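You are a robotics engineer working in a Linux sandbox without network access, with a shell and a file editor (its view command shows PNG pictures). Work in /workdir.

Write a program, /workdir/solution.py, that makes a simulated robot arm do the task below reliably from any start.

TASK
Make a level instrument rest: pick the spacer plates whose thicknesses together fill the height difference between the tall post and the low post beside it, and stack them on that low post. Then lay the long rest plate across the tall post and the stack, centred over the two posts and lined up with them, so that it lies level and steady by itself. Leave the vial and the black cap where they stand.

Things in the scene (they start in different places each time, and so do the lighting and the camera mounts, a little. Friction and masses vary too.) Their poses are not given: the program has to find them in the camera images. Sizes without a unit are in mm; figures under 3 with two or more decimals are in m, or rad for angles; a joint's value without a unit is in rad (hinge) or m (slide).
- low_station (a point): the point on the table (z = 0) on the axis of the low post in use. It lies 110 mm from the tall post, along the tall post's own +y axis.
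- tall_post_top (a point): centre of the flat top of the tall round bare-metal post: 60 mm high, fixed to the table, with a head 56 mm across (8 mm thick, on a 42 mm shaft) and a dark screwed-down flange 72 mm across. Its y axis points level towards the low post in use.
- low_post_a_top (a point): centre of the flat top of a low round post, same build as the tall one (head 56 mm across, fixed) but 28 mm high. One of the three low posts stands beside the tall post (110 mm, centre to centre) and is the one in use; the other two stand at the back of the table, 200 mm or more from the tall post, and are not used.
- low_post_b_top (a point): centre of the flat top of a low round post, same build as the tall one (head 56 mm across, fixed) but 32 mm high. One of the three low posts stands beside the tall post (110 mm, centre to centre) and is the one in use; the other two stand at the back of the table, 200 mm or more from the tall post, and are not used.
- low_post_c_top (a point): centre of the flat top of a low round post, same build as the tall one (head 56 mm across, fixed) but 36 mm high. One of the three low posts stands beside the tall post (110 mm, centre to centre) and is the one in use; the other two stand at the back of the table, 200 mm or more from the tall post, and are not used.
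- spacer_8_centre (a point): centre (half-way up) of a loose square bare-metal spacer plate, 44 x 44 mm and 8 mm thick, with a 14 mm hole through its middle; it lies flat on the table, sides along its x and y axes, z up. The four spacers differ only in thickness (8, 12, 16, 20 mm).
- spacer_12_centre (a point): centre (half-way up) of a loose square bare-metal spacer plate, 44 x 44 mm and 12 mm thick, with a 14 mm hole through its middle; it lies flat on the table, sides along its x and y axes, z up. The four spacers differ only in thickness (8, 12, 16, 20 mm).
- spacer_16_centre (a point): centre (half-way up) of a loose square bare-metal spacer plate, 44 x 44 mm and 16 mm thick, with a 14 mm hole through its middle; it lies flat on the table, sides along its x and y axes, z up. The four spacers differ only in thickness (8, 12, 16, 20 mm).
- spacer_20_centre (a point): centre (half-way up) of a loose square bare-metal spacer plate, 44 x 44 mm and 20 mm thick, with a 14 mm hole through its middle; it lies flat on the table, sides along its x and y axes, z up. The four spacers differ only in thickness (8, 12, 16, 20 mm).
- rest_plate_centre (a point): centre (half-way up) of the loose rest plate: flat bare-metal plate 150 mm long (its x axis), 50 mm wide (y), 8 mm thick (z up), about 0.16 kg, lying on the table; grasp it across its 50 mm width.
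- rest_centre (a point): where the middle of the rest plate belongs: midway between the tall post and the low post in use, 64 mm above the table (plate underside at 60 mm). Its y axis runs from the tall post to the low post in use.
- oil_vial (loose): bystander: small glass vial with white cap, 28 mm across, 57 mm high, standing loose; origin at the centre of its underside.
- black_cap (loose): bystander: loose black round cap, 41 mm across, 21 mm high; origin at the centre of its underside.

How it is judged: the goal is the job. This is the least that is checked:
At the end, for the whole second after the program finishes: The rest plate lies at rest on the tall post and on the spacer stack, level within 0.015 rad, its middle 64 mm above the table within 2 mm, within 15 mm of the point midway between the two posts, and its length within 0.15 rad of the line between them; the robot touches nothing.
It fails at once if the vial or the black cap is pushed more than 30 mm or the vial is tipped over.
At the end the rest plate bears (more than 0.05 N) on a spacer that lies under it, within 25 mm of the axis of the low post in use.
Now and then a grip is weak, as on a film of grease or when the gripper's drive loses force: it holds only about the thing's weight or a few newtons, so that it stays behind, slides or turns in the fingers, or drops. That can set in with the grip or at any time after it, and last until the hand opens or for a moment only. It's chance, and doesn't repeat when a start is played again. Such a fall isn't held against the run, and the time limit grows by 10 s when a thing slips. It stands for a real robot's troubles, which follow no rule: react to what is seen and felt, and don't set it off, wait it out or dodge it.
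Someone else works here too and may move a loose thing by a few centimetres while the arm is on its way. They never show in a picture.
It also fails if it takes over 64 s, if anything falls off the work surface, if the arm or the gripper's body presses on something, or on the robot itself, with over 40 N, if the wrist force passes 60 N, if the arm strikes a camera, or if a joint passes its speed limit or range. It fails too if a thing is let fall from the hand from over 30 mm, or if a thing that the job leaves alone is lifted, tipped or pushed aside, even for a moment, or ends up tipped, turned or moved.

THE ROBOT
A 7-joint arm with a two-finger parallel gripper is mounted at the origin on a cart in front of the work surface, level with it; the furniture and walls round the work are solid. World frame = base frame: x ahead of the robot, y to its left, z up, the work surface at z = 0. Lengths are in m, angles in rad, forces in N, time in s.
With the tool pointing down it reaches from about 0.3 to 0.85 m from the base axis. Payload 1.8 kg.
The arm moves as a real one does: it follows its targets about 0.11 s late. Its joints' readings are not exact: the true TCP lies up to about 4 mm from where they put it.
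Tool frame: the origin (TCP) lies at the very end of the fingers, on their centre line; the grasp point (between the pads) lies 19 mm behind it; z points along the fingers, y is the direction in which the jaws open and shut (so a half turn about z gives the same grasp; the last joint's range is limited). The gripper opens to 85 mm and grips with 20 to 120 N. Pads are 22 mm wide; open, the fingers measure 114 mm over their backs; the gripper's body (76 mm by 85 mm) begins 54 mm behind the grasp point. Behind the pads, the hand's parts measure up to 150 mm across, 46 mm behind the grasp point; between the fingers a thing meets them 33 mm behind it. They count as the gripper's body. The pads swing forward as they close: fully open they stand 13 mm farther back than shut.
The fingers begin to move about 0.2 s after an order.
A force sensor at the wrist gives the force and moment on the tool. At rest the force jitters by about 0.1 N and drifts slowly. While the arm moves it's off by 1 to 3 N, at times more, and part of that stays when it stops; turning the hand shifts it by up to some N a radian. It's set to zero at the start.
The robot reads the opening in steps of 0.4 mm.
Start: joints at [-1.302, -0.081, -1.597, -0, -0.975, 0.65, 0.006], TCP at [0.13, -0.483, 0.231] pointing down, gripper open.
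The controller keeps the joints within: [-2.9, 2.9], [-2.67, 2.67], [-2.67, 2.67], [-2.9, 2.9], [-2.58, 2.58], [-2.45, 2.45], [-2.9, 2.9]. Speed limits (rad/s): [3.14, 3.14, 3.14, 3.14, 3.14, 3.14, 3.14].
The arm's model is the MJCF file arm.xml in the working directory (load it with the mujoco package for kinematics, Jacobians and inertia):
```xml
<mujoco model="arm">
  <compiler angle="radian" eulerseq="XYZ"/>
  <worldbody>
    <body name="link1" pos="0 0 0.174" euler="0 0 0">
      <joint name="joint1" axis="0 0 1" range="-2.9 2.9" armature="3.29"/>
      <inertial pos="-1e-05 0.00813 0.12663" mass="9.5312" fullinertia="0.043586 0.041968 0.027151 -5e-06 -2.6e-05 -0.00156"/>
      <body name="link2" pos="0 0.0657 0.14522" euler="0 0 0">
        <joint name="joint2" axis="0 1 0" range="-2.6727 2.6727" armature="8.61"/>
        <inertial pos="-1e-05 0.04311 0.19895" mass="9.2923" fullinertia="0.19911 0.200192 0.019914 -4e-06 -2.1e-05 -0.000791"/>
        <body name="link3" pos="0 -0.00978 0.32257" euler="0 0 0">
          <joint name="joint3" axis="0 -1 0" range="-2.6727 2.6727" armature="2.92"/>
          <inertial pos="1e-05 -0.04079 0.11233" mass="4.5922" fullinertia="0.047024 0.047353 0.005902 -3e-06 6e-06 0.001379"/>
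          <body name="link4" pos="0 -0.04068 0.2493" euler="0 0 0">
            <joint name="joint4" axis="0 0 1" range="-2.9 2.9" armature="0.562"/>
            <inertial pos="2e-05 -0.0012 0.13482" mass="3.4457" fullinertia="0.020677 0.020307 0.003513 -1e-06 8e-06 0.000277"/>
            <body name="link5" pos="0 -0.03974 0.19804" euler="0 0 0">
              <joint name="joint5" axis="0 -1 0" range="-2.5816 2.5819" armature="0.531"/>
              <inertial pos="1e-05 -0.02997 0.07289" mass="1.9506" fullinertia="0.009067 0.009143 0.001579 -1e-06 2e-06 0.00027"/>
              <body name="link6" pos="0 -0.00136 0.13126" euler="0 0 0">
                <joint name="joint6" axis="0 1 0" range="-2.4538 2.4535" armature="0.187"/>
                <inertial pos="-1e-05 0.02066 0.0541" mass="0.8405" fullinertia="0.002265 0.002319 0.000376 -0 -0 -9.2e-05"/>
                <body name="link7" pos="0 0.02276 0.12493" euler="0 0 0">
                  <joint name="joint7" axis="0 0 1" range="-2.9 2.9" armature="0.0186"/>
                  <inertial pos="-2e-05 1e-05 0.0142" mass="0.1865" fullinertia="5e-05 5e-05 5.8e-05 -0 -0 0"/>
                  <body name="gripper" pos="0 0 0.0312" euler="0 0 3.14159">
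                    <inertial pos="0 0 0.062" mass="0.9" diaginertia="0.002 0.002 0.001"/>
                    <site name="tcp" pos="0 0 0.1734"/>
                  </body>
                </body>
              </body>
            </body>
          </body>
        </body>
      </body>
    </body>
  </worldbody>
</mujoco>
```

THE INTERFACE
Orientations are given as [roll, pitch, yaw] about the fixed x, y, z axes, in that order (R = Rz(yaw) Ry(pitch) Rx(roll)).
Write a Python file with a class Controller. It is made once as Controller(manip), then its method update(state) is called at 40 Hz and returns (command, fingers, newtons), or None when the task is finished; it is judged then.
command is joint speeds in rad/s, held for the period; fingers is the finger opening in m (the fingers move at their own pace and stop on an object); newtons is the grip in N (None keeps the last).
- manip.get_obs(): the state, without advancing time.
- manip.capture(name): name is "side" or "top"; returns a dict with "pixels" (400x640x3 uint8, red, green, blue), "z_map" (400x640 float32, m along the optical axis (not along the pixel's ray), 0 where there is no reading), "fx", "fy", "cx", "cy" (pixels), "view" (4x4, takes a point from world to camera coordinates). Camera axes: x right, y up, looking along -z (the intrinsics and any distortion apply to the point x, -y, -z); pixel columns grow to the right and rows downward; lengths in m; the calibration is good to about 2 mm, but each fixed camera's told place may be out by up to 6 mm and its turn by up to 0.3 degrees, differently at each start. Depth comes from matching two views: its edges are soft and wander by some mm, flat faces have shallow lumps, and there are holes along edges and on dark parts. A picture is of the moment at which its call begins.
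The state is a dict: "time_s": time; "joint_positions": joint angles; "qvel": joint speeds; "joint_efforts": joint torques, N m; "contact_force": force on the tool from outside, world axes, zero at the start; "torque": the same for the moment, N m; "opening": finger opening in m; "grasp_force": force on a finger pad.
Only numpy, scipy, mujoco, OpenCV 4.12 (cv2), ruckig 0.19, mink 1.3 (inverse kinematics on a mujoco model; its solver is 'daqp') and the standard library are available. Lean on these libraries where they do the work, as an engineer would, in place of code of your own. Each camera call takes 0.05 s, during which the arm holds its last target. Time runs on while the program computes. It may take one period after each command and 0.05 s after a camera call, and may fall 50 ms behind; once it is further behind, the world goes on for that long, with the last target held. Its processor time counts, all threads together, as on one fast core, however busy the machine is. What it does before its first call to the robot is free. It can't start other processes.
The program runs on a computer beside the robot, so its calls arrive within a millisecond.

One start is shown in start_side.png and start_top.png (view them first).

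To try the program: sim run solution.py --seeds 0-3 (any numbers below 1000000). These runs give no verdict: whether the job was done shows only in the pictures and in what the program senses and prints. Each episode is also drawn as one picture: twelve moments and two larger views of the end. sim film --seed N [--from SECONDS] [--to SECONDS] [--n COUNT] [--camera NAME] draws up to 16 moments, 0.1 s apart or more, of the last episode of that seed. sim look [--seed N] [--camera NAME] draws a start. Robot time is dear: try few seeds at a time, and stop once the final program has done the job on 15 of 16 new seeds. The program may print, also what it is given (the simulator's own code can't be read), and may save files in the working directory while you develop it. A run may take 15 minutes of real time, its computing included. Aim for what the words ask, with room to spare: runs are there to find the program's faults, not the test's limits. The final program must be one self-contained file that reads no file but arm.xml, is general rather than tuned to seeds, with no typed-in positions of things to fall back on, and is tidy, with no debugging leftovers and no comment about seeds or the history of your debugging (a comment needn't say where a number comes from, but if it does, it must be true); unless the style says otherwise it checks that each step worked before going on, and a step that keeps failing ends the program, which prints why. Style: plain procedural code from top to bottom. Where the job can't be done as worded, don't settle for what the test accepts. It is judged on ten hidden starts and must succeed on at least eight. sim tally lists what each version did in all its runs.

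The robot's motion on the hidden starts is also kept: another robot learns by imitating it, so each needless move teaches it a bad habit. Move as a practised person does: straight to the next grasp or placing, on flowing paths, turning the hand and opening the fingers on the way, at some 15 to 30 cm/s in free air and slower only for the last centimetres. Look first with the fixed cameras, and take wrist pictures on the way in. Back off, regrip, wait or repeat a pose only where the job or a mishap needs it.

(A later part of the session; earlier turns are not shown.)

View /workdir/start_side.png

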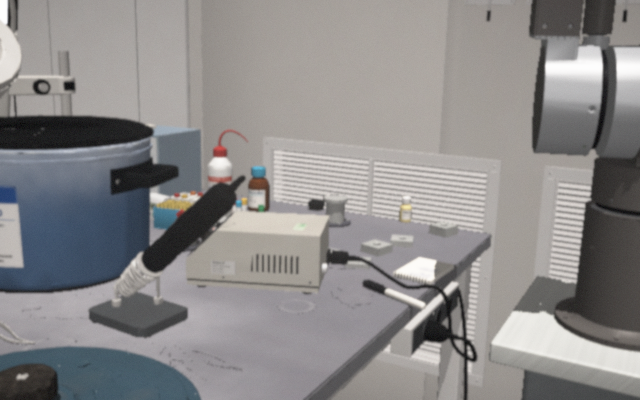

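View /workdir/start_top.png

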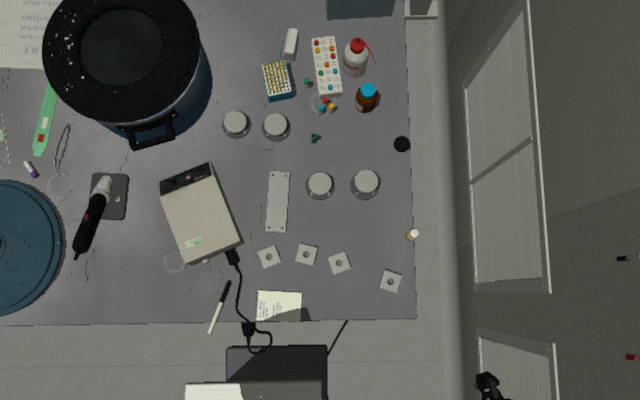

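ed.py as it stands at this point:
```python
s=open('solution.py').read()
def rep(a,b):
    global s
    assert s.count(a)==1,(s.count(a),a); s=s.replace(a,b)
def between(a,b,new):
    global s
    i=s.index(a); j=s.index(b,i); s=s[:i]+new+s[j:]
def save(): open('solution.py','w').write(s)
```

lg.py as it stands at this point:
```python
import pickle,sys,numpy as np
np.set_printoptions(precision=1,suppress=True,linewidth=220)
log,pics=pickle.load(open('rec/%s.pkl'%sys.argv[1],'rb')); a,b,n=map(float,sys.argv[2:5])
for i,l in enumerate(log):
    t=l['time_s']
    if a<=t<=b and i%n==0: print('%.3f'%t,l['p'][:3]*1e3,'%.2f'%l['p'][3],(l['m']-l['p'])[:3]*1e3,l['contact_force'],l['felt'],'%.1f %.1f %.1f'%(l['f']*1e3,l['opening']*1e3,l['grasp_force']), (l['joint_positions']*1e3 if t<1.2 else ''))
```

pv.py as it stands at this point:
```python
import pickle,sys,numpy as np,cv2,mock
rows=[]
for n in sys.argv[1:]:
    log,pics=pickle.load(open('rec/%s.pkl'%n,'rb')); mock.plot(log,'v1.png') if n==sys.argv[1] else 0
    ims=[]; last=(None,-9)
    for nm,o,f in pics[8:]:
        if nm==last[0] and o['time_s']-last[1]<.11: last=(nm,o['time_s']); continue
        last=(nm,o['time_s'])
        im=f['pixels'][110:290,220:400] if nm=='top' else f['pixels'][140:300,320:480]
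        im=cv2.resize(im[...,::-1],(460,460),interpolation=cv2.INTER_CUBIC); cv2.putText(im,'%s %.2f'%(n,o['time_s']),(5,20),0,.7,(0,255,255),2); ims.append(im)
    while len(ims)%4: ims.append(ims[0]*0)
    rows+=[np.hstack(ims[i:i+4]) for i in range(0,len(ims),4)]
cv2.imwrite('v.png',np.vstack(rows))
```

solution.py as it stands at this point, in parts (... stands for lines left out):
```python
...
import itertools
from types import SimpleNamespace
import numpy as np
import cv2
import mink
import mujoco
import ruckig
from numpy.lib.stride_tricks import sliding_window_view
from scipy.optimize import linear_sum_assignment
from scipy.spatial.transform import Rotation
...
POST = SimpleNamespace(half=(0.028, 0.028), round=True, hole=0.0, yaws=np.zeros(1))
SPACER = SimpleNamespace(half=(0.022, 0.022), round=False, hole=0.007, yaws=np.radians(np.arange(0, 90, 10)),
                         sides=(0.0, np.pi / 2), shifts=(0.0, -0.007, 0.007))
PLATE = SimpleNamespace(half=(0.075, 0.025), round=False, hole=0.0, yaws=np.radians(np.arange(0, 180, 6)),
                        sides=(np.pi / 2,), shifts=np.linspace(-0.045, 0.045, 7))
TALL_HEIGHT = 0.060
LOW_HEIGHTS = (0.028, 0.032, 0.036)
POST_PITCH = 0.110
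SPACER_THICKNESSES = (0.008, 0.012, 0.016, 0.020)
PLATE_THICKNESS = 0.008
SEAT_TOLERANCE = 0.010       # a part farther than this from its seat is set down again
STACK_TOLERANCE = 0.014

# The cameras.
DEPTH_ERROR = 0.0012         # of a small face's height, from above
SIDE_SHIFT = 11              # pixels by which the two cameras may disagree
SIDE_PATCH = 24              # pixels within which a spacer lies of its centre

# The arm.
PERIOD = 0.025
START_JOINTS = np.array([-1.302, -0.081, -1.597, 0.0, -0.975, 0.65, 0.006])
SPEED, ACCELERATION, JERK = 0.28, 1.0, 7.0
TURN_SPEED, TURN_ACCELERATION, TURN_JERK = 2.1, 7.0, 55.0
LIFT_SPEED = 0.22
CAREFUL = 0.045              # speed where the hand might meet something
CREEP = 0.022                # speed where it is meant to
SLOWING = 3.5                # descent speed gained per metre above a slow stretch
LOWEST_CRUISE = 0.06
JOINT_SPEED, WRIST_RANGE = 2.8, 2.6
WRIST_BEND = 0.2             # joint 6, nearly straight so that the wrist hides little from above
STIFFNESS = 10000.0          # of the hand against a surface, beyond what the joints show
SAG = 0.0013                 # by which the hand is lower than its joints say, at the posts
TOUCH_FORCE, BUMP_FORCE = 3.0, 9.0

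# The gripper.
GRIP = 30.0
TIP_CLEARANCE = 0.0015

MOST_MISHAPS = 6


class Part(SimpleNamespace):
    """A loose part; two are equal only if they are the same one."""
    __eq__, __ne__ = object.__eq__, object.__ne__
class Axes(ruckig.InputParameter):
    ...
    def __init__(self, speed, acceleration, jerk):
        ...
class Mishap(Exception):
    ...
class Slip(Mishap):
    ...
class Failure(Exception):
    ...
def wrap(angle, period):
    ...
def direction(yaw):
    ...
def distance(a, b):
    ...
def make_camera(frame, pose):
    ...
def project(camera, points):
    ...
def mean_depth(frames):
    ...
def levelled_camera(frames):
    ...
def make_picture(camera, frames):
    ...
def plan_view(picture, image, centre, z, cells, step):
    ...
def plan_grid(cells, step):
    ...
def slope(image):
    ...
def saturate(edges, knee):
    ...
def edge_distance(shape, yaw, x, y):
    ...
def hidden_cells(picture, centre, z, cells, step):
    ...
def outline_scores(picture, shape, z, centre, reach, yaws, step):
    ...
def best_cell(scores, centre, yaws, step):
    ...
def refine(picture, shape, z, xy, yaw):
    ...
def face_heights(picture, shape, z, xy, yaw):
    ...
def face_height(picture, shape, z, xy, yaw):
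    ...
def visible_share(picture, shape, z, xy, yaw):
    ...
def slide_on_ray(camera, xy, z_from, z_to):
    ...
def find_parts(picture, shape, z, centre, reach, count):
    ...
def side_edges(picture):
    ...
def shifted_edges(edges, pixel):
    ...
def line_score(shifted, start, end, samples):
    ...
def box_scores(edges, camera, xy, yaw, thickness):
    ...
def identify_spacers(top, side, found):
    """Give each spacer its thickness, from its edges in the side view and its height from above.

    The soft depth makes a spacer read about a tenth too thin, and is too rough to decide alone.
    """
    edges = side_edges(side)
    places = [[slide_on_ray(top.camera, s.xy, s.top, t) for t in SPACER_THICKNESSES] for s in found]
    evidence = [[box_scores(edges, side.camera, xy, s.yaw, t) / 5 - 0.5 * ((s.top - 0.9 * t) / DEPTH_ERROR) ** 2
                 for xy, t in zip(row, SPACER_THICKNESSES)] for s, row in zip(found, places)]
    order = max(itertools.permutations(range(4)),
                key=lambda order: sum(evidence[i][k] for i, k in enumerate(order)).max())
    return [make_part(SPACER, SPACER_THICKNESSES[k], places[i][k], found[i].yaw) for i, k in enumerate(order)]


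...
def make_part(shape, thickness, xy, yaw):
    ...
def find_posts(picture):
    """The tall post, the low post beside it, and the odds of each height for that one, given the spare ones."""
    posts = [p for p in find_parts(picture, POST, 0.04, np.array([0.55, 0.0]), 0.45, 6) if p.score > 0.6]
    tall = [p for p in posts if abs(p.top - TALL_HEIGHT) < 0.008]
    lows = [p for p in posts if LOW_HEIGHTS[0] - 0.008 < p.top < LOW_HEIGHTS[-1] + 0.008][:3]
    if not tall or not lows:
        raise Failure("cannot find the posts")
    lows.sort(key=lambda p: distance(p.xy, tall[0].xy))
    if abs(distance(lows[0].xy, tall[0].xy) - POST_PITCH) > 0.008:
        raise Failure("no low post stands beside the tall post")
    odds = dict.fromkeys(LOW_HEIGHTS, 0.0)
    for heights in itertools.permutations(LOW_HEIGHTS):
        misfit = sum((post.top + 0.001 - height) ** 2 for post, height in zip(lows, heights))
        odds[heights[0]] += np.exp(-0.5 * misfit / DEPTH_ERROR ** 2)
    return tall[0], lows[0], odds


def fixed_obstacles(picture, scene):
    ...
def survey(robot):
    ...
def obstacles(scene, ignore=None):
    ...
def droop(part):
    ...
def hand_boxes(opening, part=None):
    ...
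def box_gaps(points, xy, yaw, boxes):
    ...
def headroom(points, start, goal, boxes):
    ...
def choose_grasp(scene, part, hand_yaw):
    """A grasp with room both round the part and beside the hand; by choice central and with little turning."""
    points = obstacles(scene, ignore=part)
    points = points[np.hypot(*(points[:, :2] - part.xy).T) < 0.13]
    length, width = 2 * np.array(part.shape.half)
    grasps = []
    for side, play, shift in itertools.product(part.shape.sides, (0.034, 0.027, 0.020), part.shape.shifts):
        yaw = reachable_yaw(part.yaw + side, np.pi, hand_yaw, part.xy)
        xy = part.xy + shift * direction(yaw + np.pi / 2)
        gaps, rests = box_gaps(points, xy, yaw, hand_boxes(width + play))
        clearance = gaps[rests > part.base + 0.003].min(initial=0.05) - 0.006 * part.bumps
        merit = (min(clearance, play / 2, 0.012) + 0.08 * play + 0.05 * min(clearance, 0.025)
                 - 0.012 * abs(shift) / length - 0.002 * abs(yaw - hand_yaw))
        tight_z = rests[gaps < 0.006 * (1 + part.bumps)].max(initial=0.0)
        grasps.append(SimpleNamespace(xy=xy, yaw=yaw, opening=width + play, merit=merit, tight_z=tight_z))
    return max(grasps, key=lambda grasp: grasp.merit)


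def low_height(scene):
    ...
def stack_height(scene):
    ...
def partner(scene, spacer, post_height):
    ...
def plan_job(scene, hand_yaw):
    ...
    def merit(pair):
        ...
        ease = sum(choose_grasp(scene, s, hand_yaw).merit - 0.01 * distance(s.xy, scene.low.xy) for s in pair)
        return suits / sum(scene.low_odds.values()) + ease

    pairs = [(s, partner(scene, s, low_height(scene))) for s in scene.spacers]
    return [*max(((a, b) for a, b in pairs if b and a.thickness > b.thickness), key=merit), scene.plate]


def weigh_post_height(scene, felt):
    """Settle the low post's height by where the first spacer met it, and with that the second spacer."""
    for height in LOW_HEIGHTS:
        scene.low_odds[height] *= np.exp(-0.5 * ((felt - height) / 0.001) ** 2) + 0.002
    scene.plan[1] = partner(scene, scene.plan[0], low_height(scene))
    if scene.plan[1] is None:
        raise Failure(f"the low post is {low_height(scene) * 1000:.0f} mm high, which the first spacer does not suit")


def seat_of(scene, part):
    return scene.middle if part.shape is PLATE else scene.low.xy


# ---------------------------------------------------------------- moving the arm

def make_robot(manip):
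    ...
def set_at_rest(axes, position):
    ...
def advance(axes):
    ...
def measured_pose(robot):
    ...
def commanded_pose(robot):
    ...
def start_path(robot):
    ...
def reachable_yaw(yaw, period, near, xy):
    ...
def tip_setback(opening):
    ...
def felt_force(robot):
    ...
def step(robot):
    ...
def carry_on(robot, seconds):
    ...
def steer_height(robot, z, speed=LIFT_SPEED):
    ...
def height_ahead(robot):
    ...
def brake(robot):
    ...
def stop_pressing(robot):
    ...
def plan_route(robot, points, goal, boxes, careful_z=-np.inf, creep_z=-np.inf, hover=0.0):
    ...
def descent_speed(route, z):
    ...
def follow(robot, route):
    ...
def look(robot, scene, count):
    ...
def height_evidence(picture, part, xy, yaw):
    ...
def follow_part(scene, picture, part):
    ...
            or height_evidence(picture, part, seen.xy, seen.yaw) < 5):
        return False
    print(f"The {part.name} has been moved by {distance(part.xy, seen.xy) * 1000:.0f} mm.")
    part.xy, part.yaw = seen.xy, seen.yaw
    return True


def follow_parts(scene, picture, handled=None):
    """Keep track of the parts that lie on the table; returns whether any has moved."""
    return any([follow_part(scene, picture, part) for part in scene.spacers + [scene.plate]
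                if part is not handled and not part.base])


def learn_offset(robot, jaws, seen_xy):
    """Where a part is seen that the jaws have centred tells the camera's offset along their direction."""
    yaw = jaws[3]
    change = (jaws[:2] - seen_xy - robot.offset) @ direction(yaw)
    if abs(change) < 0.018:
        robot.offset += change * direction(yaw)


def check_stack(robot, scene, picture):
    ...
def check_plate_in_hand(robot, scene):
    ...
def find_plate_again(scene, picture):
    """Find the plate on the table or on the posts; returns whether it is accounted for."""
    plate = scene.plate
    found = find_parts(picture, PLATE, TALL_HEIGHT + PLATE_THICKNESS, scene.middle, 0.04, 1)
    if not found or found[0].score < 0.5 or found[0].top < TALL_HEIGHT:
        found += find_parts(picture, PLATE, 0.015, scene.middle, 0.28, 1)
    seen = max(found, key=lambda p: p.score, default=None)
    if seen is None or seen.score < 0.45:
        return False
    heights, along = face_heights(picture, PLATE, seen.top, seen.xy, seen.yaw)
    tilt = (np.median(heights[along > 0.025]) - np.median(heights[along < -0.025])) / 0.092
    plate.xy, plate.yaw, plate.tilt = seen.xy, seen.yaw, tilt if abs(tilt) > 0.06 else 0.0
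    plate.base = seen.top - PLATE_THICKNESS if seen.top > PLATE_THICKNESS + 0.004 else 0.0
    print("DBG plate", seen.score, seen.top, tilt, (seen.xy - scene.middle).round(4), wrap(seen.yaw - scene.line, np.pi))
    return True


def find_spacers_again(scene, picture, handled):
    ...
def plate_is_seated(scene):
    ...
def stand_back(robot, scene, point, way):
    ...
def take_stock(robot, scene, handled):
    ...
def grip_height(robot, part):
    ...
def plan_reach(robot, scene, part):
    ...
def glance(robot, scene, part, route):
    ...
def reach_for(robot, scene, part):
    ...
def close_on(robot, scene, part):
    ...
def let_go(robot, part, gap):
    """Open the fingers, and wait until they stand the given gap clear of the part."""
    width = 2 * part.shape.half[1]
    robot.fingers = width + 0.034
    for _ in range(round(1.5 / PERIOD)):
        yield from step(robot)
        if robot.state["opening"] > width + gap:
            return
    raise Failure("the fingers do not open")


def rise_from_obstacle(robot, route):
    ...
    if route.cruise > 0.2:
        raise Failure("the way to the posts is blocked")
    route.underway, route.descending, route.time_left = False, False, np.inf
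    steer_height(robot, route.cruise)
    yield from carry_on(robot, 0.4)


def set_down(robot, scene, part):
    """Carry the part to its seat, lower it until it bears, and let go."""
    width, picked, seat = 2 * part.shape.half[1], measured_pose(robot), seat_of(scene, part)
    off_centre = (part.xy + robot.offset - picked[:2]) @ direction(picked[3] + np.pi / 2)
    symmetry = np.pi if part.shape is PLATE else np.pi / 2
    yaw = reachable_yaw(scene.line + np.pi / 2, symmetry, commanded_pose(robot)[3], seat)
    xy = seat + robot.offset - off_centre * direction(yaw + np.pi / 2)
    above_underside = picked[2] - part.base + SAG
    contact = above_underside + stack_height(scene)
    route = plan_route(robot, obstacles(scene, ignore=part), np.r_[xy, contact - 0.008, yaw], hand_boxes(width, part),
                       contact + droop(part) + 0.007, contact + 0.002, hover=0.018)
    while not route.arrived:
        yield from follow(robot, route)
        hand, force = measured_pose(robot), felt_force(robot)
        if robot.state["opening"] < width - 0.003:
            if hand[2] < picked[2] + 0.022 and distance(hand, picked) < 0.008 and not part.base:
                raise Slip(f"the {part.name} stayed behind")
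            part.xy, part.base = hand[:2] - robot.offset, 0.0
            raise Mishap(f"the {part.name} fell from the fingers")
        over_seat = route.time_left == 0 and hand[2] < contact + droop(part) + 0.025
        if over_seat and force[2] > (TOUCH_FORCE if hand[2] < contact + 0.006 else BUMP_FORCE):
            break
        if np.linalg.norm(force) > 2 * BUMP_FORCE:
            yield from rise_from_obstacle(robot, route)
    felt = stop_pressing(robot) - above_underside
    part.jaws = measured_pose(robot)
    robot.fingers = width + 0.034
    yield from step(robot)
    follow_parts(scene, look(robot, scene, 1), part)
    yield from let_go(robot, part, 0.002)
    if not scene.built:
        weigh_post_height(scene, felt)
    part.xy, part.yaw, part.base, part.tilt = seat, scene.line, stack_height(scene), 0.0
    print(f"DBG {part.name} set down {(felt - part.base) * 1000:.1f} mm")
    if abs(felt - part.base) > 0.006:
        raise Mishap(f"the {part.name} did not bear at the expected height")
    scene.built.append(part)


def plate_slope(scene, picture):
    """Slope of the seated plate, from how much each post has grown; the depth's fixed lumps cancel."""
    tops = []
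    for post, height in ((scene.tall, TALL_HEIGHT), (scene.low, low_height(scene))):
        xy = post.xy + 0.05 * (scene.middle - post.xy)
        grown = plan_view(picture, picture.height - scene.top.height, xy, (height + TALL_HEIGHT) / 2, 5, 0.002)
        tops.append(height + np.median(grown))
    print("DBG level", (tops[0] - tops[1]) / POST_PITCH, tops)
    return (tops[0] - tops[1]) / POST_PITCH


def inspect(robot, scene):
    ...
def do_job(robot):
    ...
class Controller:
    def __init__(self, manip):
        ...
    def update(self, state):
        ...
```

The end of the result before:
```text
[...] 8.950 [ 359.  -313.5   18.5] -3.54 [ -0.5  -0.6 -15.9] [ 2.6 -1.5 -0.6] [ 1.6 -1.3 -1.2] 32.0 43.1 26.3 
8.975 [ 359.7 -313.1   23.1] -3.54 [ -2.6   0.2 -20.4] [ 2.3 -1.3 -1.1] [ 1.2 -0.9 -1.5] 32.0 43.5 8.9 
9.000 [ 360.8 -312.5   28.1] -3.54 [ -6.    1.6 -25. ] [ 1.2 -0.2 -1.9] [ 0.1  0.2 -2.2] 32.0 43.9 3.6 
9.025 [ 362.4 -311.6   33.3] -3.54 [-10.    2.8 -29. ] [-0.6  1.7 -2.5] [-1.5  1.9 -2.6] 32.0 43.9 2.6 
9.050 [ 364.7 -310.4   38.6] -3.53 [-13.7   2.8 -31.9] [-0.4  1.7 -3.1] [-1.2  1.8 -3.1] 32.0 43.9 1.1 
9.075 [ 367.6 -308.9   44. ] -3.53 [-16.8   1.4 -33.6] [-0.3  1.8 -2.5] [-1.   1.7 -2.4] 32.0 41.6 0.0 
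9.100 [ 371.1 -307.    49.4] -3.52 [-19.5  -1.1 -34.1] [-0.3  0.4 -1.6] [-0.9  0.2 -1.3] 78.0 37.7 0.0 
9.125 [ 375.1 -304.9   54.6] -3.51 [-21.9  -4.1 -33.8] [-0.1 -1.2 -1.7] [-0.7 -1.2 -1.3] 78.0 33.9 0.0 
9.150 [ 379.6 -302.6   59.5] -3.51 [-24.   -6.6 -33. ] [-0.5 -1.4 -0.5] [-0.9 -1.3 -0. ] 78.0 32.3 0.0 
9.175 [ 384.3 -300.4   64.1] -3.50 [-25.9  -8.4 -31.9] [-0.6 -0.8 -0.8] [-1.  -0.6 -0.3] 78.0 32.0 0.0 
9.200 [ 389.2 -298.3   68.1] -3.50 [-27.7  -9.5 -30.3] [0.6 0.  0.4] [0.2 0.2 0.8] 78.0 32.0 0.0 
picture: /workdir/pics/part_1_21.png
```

```bash
cd /workdir; python - <<'E'
from ed import *
rep("np.exp(-0.5 * misfit / DEPTH_ERROR ** 2)","np.exp(-0.5 * misfit / POST_DEPTH_ERROR ** 2)")
rep("/ DEPTH_ERROR) ** 2","/ SPACER_DEPTH_ERROR) ** 2")
rep("DEPTH_ERROR = 0.0012         # of a small face's height, from above\n","SPACER_DEPTH_ERROR = 0.0012  # allowed for in heights seen from above\nPOST_DEPTH_ERROR = 0.0016\n")
rep("if abs(tilt) > 0.06","if abs(tilt) > 0.1")
between("def weigh_post_height","def seat_of",'''def weigh_post_height(scene, felt, hand_yaw):
    """Settle the low post's height by where a spacer came to bear, and with that the spacers to use."""
    felt -= sum(spacer.thickness for spacer in scene.built)
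    for height in LOW_HEIGHTS:
        scene.low_odds[height] *= np.exp(-0.5 * ((felt - height) / 0.0009) ** 2) + 0.001
    second = partner(scene, scene.plan[0], low_height(scene))
    if second:
        scene.plan[1] = second
    elif not scene.built:
        scene.plan = plan_job(scene, hand_yaw)
    else:
        raise Failure(f"the low post is {low_height(scene) * 1000:.0f} mm high, which the first spacer does not suit")


''')
between("def set_down","def plate_slope",'''def carry(robot, scene, part, seat, seat_z, yaw):
    """Carry the gripped part to a seat and lower it until it bears.

    Returns the height at which it did, and whether the grip was so steady that this can be trusted.
    """
    width, picked, grip = 2 * part.shape.half[1], measured_pose(robot), robot.state["grasp_force"]
    off_centre = (part.xy + robot.offset - picked[:2]) @ direction(picked[3] + np.pi / 2)
    xy = seat + robot.offset - off_centre * direction(yaw + np.pi / 2)
    above_underside = picked[2] - part.base + SAG
    contact = above_underside + seat_z
    route = plan_route(robot, obstacles(scene, ignore=part), np.r_[xy, contact - 0.008, yaw], hand_boxes(width, part),
                       contact + droop(part) + 0.007, contact + 0.002, hover=0.018)
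    steady = grip > 0.85 * GRIP and not part.base
    while True:
        yield from follow(robot, route)
        hand, force = measured_pose(robot), felt_force(robot)
        if robot.state["opening"] < width - 0.003:
            if hand[2] < picked[2] + 0.022 and distance(hand, picked) < 0.015 and not part.base:
                raise Slip(f"the {part.name} stayed behind")
            part.xy, part.base = hand[:2] - robot.offset, 0.0
            raise Mishap(f"the {part.name} fell from the fingers")
        over_seat = route.time_left == 0 and hand[2] < contact + droop(part) + 0.025
        if over_seat and force[2] > (TOUCH_FORCE if hand[2] < contact + 0.006 else BUMP_FORCE):
            break
        steady &= abs(robot.state["grasp_force"] - grip) < 3.5 and not route.arrived
        if route.arrived:
            break
        if np.linalg.norm(force) > 2 * BUMP_FORCE and hand[2] > picked[2] + 0.003:
            yield from rise_from_obstacle(robot, route)
    part.xy, part.yaw, part.base, part.tilt = seat, yaw + np.pi / 2, seat_z, 0.0
    return stop_pressing(robot) - above_underside, steady


def set_down(robot, scene, part):
    """Lay the part on the rest; a spacer that proves to be the wrong one goes back where it lay."""
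    lay_xy, hand_yaw, seat = part.xy, commanded_pose(robot)[3], seat_of(scene, part)
    yaw = reachable_yaw(scene.line + np.pi / 2, np.pi if part.shape is PLATE else np.pi / 2, hand_yaw, seat)
    felt, steady = yield from carry(robot, scene, part, seat, stack_height(scene), yaw)
    if steady and part.shape is SPACER:
        weigh_post_height(scene, felt, yaw)
    part.base = stack_height(scene)
    print(f"DBG {part.name} set down {(felt - part.base) * 1000:.1f} mm", steady)
    if part is not scene.plan[len(scene.built)]:
        print(f"The low post is {low_height(scene) * 1000:.0f} mm high, so the {part.name} goes back.")
        yield from carry(robot, scene, part, lay_xy, 0.0, hand_yaw)
        yield from let_go(robot, part, 0.002)
        return
    part.jaws = measured_pose(robot)
    robot.fingers = 2 * part.shape.half[1] + PLAYS[0]
    yield from step(robot)
    follow_parts(scene, look(robot, scene, 1))
    yield from let_go(robot, part, 0.002)
    if abs(felt - part.base) > (0.006 if steady else part.thickness):
        raise Mishap(f"the {part.name} did not bear at the expected height")
    scene.built.append(part)


''')
rep("(0.034, 0.027, 0.020)","PLAYS")
rep("robot.fingers = width + 0.034\n","robot.fingers = width + PLAYS[0]\n")
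rep("TIP_CLEARANCE = 0.0015\n","PLAYS = (0.034, 0.027, 0.020)  # by which the fingers may open wider than a part\nTIP_CLEARANCE = 0.0015\n")
between("def follow_parts","def learn_offset",'''def follow_parts(scene, picture):
    """Keep track of the parts that lie on the table; returns whether any has moved."""
    return any([follow_part(scene, picture, part) for part in scene.spacers + [scene.plate] if not part.base])


''')
save()
E
cat > inj.sh <<'E'
cat solution.py $1 rec_tail.py > injected.py; sim run injected.py --seeds $2 | grep -v drawn
E
cat > inj_swap.py <<'E'

_w=weigh_post_height; _fp=find_posts
def find_posts(p):
    t,l,o=_fp(p); return t,l,{.028:.2,.032:.8,.036:1e-6}
def weigh_post_height(scene,felt,y):
    if scene.built: _w(scene,felt,y)
E
cat > inj_off.py <<'E'

_c=carry; _done=set()
def carry(robot,scene,part,seat,z,yaw):
    if part.name in _done or len(scene.built)==1: return (yield from _c(robot,scene,part,seat,z,yaw))
    _done.add(part.name); r=yield from _c(robot,scene,part,seat+[0,.016 if part.shape is SPACER else -.013],z,yaw); part.xy=seat; return r
E
sh inj.sh inj_swap.py 21; sh inj.sh inj_off.py 17
```

```text
seed 21: ran (25.27 s, 0.28 s of it while the program computed)
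  peaks (forces smoothed over 0.04 s; joint_speed as a share of its limit): {'wrist_N': 17.39, 'joint_speed': 0.79}
  printed:
    DBG 0.032 [ -1.6  -0.2 -13.8] [('20 mm spacer', array([ 0.406, -0.222])), ('8 mm spacer', array([ 0.409, -0.129])), ('rest plate', array([ 0.593, -0.049]))]
    DBG 20 mm spacer set down -4.5 mm False
    DBG stack 0.8209770917892456 [0.001 0.002] -0.0066853080391883896
    DBG 8 mm spacer set down 0.4 mm True
    The low post is 28 mm high, so the 8 mm spacer goes back.
    DBG 12 mm spacer set down -1.9 mm False
    DBG stack 0.6327172517776489 [ 0.001 -0.002] -0.0019808313250541665
    DBG inhand 0.32868918776512146 0.36423841059602646 [0.001 0.001]
    DBG rest plate set down -0.5 mm True
    DBG plate 0.8896880149841309 0.06917440891265869 0.013593017 [0.0008 0.0011] 0.012307454580899213
    DBG level 0.00071092084 [np.float32(0.068025246), np.float32(0.067947045)]
    The rest is built.
    REC rec/1829383.pkl offset [-0.6 -1. ] table_z 0.002301541251114706
1 run
seed 17: ran (18.25 s, 0.9 s of it while the program computed)
  peaks (forces smoothed over 0.04 s; joint_speed as a share of its limit): {'wrist_N': 34.31, 'joint_speed': 0.33}
  printed:
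    DBG 0.036 [-17.3  -8.1  -1.2] [('16 mm spacer', array([ 0.415, -0.332])), ('8 mm spacer', array([ 0.432, -0.037])), ('rest plate', array([ 0.594, -0.056]))]
    DBG 16 mm spacer set down -0.2 mm True
    DBG stack 0.6121353507041931 [0.001 0.017] -0.002878672301769254
    At 7.5 s the 16 mm spacer lies off the middle of the low post.
    DBG plate 0.933460533618927 0.006981587037444115 0.0020761103 [-0.0178  0.2086] -1.413948159011976
    DBG 16 mm spacer set down 23.9 mm False
    At 13.6 s the 16 mm spacer did not bear at the expected height.
    DBG plate 0.9315162897109985 0.007757207378745079 0.0030345728 [-0.0179  0.2085] -1.413948159011976
    DBG plate 0.9324499368667603 0.007376253604888916 -0.017288383 [-0.0178  0.2085] -1.413948159011976
    Stopped: not all of the parts can be found lying flat.
    REC rec/1449767.pkl offset [-1.   0.1] table_z 0.002616854163783773
1 run
```

```bash
cd /workdir; python lg.py 1449767 10.3 13.6 3; python pv.py 1449767; sim film --seed 17 --from 10.8 --to 13.8 --n 8 --camera side
```

View /workdir/v.png

```text
10.342 [ 387.2 -227.3    8. ] -2.87 [ 0.8 -1.7  5.6] [-0.   0.1  0.4] [ 0.  -0.1  0.5] 78.0 78.2 0.0 
10.417 [ 387.2 -227.3    7.9] -2.87 [ 0.3 -1.   2.4] [-0.2 -0.1 -0.2] [-0.2 -0.2 -0.2] 32.0 78.2 0.0 
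10.492 [ 387.2 -227.3    7.9] -2.87 [-0.5 -0.2  0.6] [-0.1  0.1 -0.6] [-0.1  0.  -0.4] 32.0 78.2 0.0 
10.567 [ 387.2 -227.3    7.9] -2.87 [-0.1 -0.2  0.6] [ 0.3 -0.2  0. ] [ 0.3 -0.2  0.2] 32.0 78.2 0.0 
10.642 [ 387.2 -227.3    7.9] -2.87 [ 0.2 -0.3  0.6] [ 0.2 -0.2  0. ] [ 0.1 -0.2  0.1] 32.0 68.9 0.0 
10.717 [ 387.2 -227.3    7.9] -2.87 [ 0.1 -0.2  0.5] [ 0.  -0.1 -0.2] [-0.   0.  -0.1] 32.0 58.1 0.0 
10.792 [ 387.2 -227.3    7.9] -2.87 [-0.1 -0.   0.3] [ 0.1  0.1 -0.1] [-0.   0.1  0. ] 32.0 47.0 0.0 
10.867 [ 387.2 -227.3    8.1] -2.87 [ 0.7 -0.5  0.5] [ 1.  -1.3 -0.8] [ 1.  -1.2 -0.8] 32.0 43.1 32.1 
10.942 [ 387.2 -227.3   10.2] -2.87 [ 0.3 -0.3 -1.8] [-0.4 -0.5  6. ] [-0.5 -0.3  5.9] 32.0 43.1 33.0 
11.017 [ 387.2 -227.3   17. ] -2.87 [ 0.3 -0.3 -8.7] [ 0.1 -0.4  2. ] [-0.  -0.2  1.6] 32.0 43.1 32.5 
11.092 [ 388.4 -227.2   28.4] -2.87 [ -2.4   0.6 -19.8] [ 2.5 -0.6 -2. ] [ 2.1 -0.1 -2.2] 32.0 43.1 32.1 
11.167 [ 393.4 -226.8   41.7] -2.88 [-13.6   4.4 -28.4] [-1.9  1.4 -3.5] [-2.   1.5 -3.3] 32.0 43.1 32.1 
11.242 [ 404.  -226.    53.7] -2.90 [-20.3   2.6 -27.4] [-1.1 -0.5 -1.8] [-0.8 -0.5 -1.2] 32.0 43.1 32.1 
11.317 [ 420.1 -224.7   61.8] -2.92 [-27.2   0.3 -20.6] [-0.4 -0.6 -1.7] [-0.1 -0.5 -0.8] 32.0 43.1 32.1 
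11.392 [ 440.  -223.1   64.8] -2.95 [-33.3  -1.4  -9.7] [-1.  -0.3 -0.8] [-0.4 -0.2  0.1] 32.0 43.1 32.1 
11.467 [ 460.9 -221.5   65.1] -2.99 [-35.7  -2.6  -2.2] [-0.7 -0.1  0.6] [-0.1  0.2  1.2] 32.0 43.1 32.1 
11.542 [ 481.8 -219.9   65.1] -3.02 [-37.   -2.4  -0.4] [-0.2  0.3 -0.6] [ 0.4  0.5 -0.2] 32.0 43.1 32.1 
11.617 [ 502.8 -218.2   65.1] -3.05 [-38.3  -1.8  -1.3] [-1.1 -0.7 -0.9] [-0.4 -0.5 -0.4] 32.0 43.1 32.1 
11.692 [ 523.7 -216.6   65.1] -3.08 [-39.   -1.5  -2.2] [-0.3 -0.4 -1.5] [ 0.5  0.  -0.8] 32.0 43.1 32.1 
11.767 [ 544.6 -214.9   65.1] -3.11 [-39.1  -1.4  -2.6] [ 0.3  0.6 -1.4] [ 0.9  0.9 -0.5] 32.0 43.1 32.1 
11.842 [ 565.5 -213.3   65.1] -3.15 [-39.2  -1.4  -2.9] [ 1.   0.3 -1.1] [ 1.2  0.5 -0.2] 32.0 43.1 32.1 
11.917 [ 585.1 -211.8   65.1] -3.18 [-37.9  -1.3  -3.2] [ 1.   0.7 -1.5] [ 0.9  0.7 -0.5] 32.0 43.1 32.1 
11.992 [ 600.6 -210.5   65.1] -3.20 [-32.7  -0.9  -3.6] [ 0.7 -0.4 -1. ] [ 0.5 -0.4 -0.1] 32.0 43.1 32.1 
12.067 [ 610.5 -209.8   65. ] -3.22 [-25.4  -0.1  -3.9] [-3.5 -2.1  7.2] [-3.7 -1.8  7.8] 32.0 43.1 33.0 
12.142 [ 614.9 -209.4   62.8] -3.22 [-17.1   0.5  -1.7] [-4.9 -1.5 10.9] [-4.7 -1.  11. ] 32.0 43.1 33.4 
12.217 [ 604.2 -208.    61.2] -3.23 [ 0.  0. -0.] [-9.5 -1.6 19. ] [-8.9 -1.  18.7] 32.0 43.1 34.3 
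12.292 [ 604.2 -208.    62.4] -3.23 [ 1.2  0.3 -1.7] [-8.5 -0.1 31.5] [-7.4  0.6 30.6] 32.0 43.1 36.0 
12.367 [ 604.2 -208.    67.2] -3.23 [ 1.   0.4 -6.5] [-0.5 -4.8  8. ] [ 0.6 -3.8  6.7] 32.0 43.1 33.5 
12.442 [ 604.2 -208.    75.3] -3.23 [ -1.    2.3 -14.5] [-0.8 -0.5 -1.3] [ 0.1  0.5 -2.4] 32.0 43.1 32.6 
12.517 [ 604.2 -208.    83.7] -3.23 [ -3.    3.1 -20.8] [ 0.6 -0.6 -2.1] [ 1.1  0.1 -2.8] 32.0 43.1 32.5 
12.592 [ 604.2 -208.    89.4] -3.23 [ -5.8   3.6 -19.7] [-1.4  0.2 -2.3] [-0.6  0.6 -2.5] 32.0 43.1 32.5 
12.667 [ 604.7 -208.1   91.1] -3.23 [ -3.1   3.1 -10.3] [ 0.2  0.3 -0.3] [ 0.8  0.5 -0.3] 32.0 43.1 32.5 
12.742 [ 607.7 -208.4   91.2] -3.23 [-2.6  1.9 -1.6] [0.9 0.3 0.6] [1.2 0.4 0.5] 32.0 43.1 32.5 
12.817 [ 612.2 -208.9   91.2] -3.23 [-5.9  2.1  1.1] [ 0.4  0.1 -1.4] [ 0.4  0.2 -1.3] 32.0 43.1 32.5 
12.892 [ 615.3 -209.3   91.1] -3.23 [-5.9  1.8  3.1] [ 0.   0.6 -0.6] [ 0.2  0.5 -0.3] 32.0 43.1 32.5 
12.967 [ 615.8 -209.4   88.9] -3.23 [-1.5 -0.3  5. ] [ 0.6  0.1 -0.6] [ 0.6 -0.1 -0.3] 32.0 43.1 32.5 
13.042 [ 615.8 -209.4   82.2] -3.23 [-0.1 -0.6  9.2] [ 1.   0.1 -0.4] [0.7 0.  0. ] 32.0 43.1 32.5 
13.117 [ 615.8 -209.4   71.8] -3.23 [-1.5  0.1 16.5] [-1.5  0.9 -0.7] [-1.7  0.8 -0.2] 32.0 43.1 32.5 
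13.192 [ 615.8 -209.4   60.5] -3.23 [ 2.4 -1.6 23.3] [1.  0.1 1.2] [ 0.7 -0.   1.4] 32.0 43.1 32.5 
13.267 [ 615.8 -209.4   51.4] -3.23 [ 2.9 -1.5 21.5] [ 1. -0.  0.] [ 0.5 -0.   0.1] 32.0 43.1 32.5 
13.342 [ 615.8 -209.4   59.2] -3.23 [ 0.3 -0.6  0. ] [-1.8  1.1 46.7] [-2.1  0.9 46.8] 78.0 43.1 40.0 
13.467 [ 615.8 -209.4   59.2] -3.23 [ 0.3 -0.6 -0.4] [-3.2  1.6 27.9] [-3.   1.1 27.5] 78.0 43.1 38.1 
13.542 [ 615.8 -209.4   59.2] -3.23 [ 0.2 -0.6 -0.3] [-1.5  1.5 22.7] [-1.   0.6 21.9] 78.0 43.1 37.5 
picture: /workdir/pics/part_2_17.png
```

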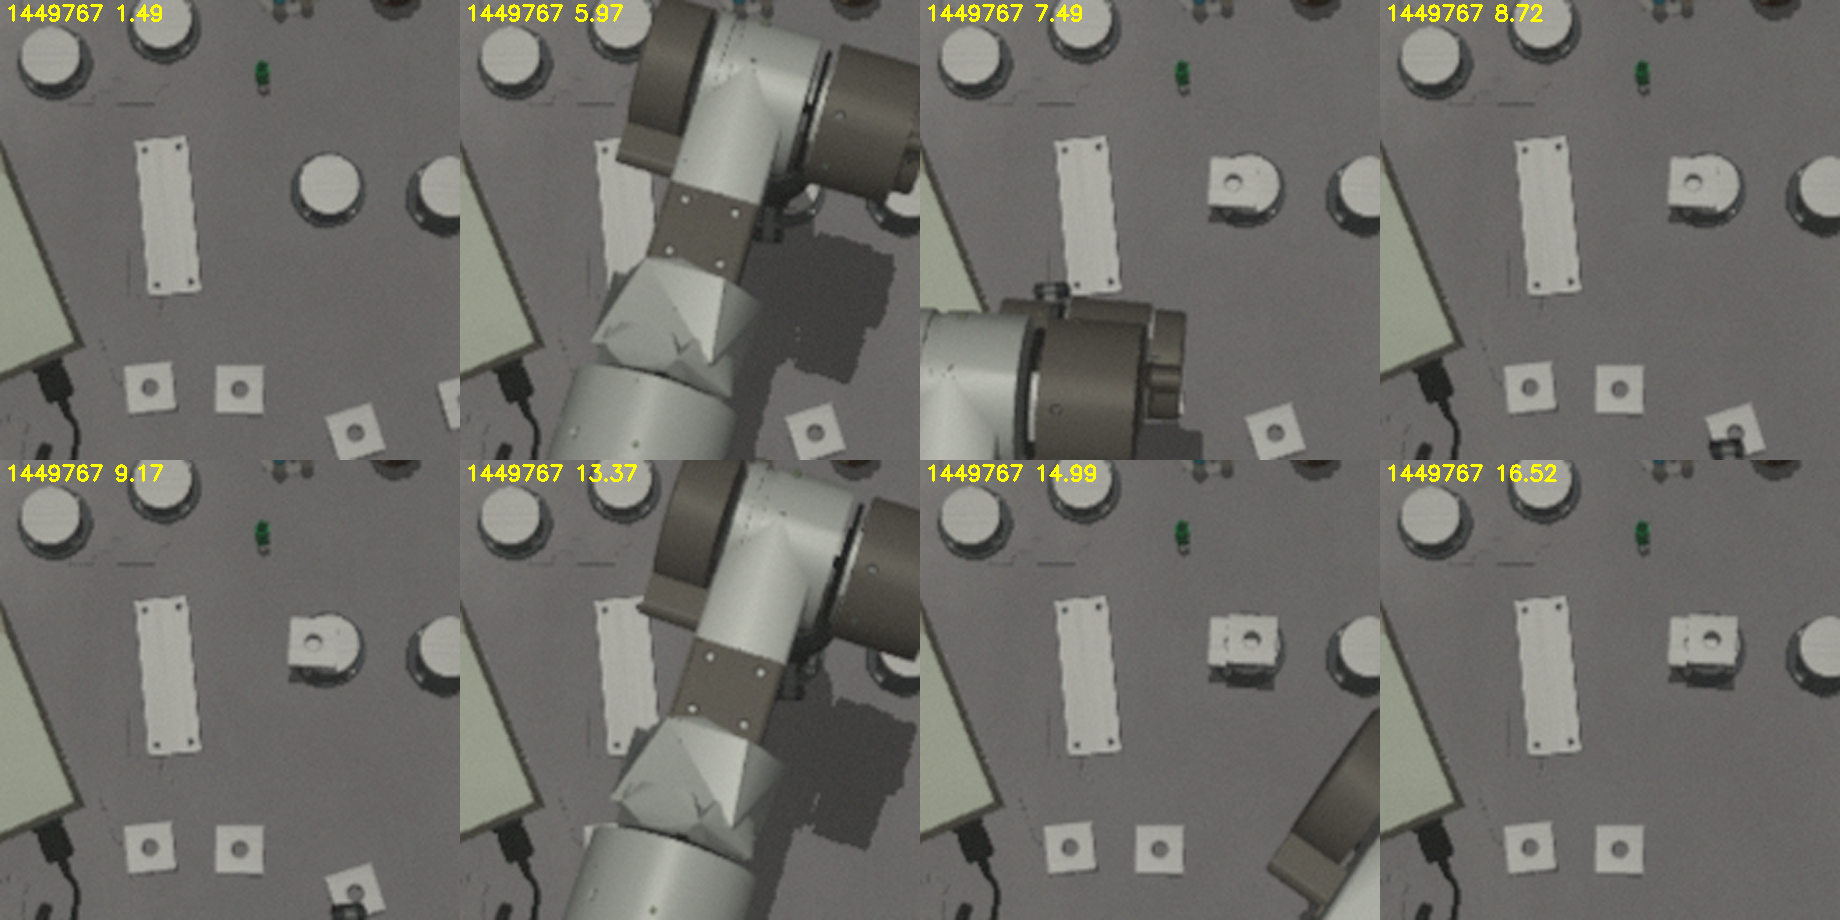

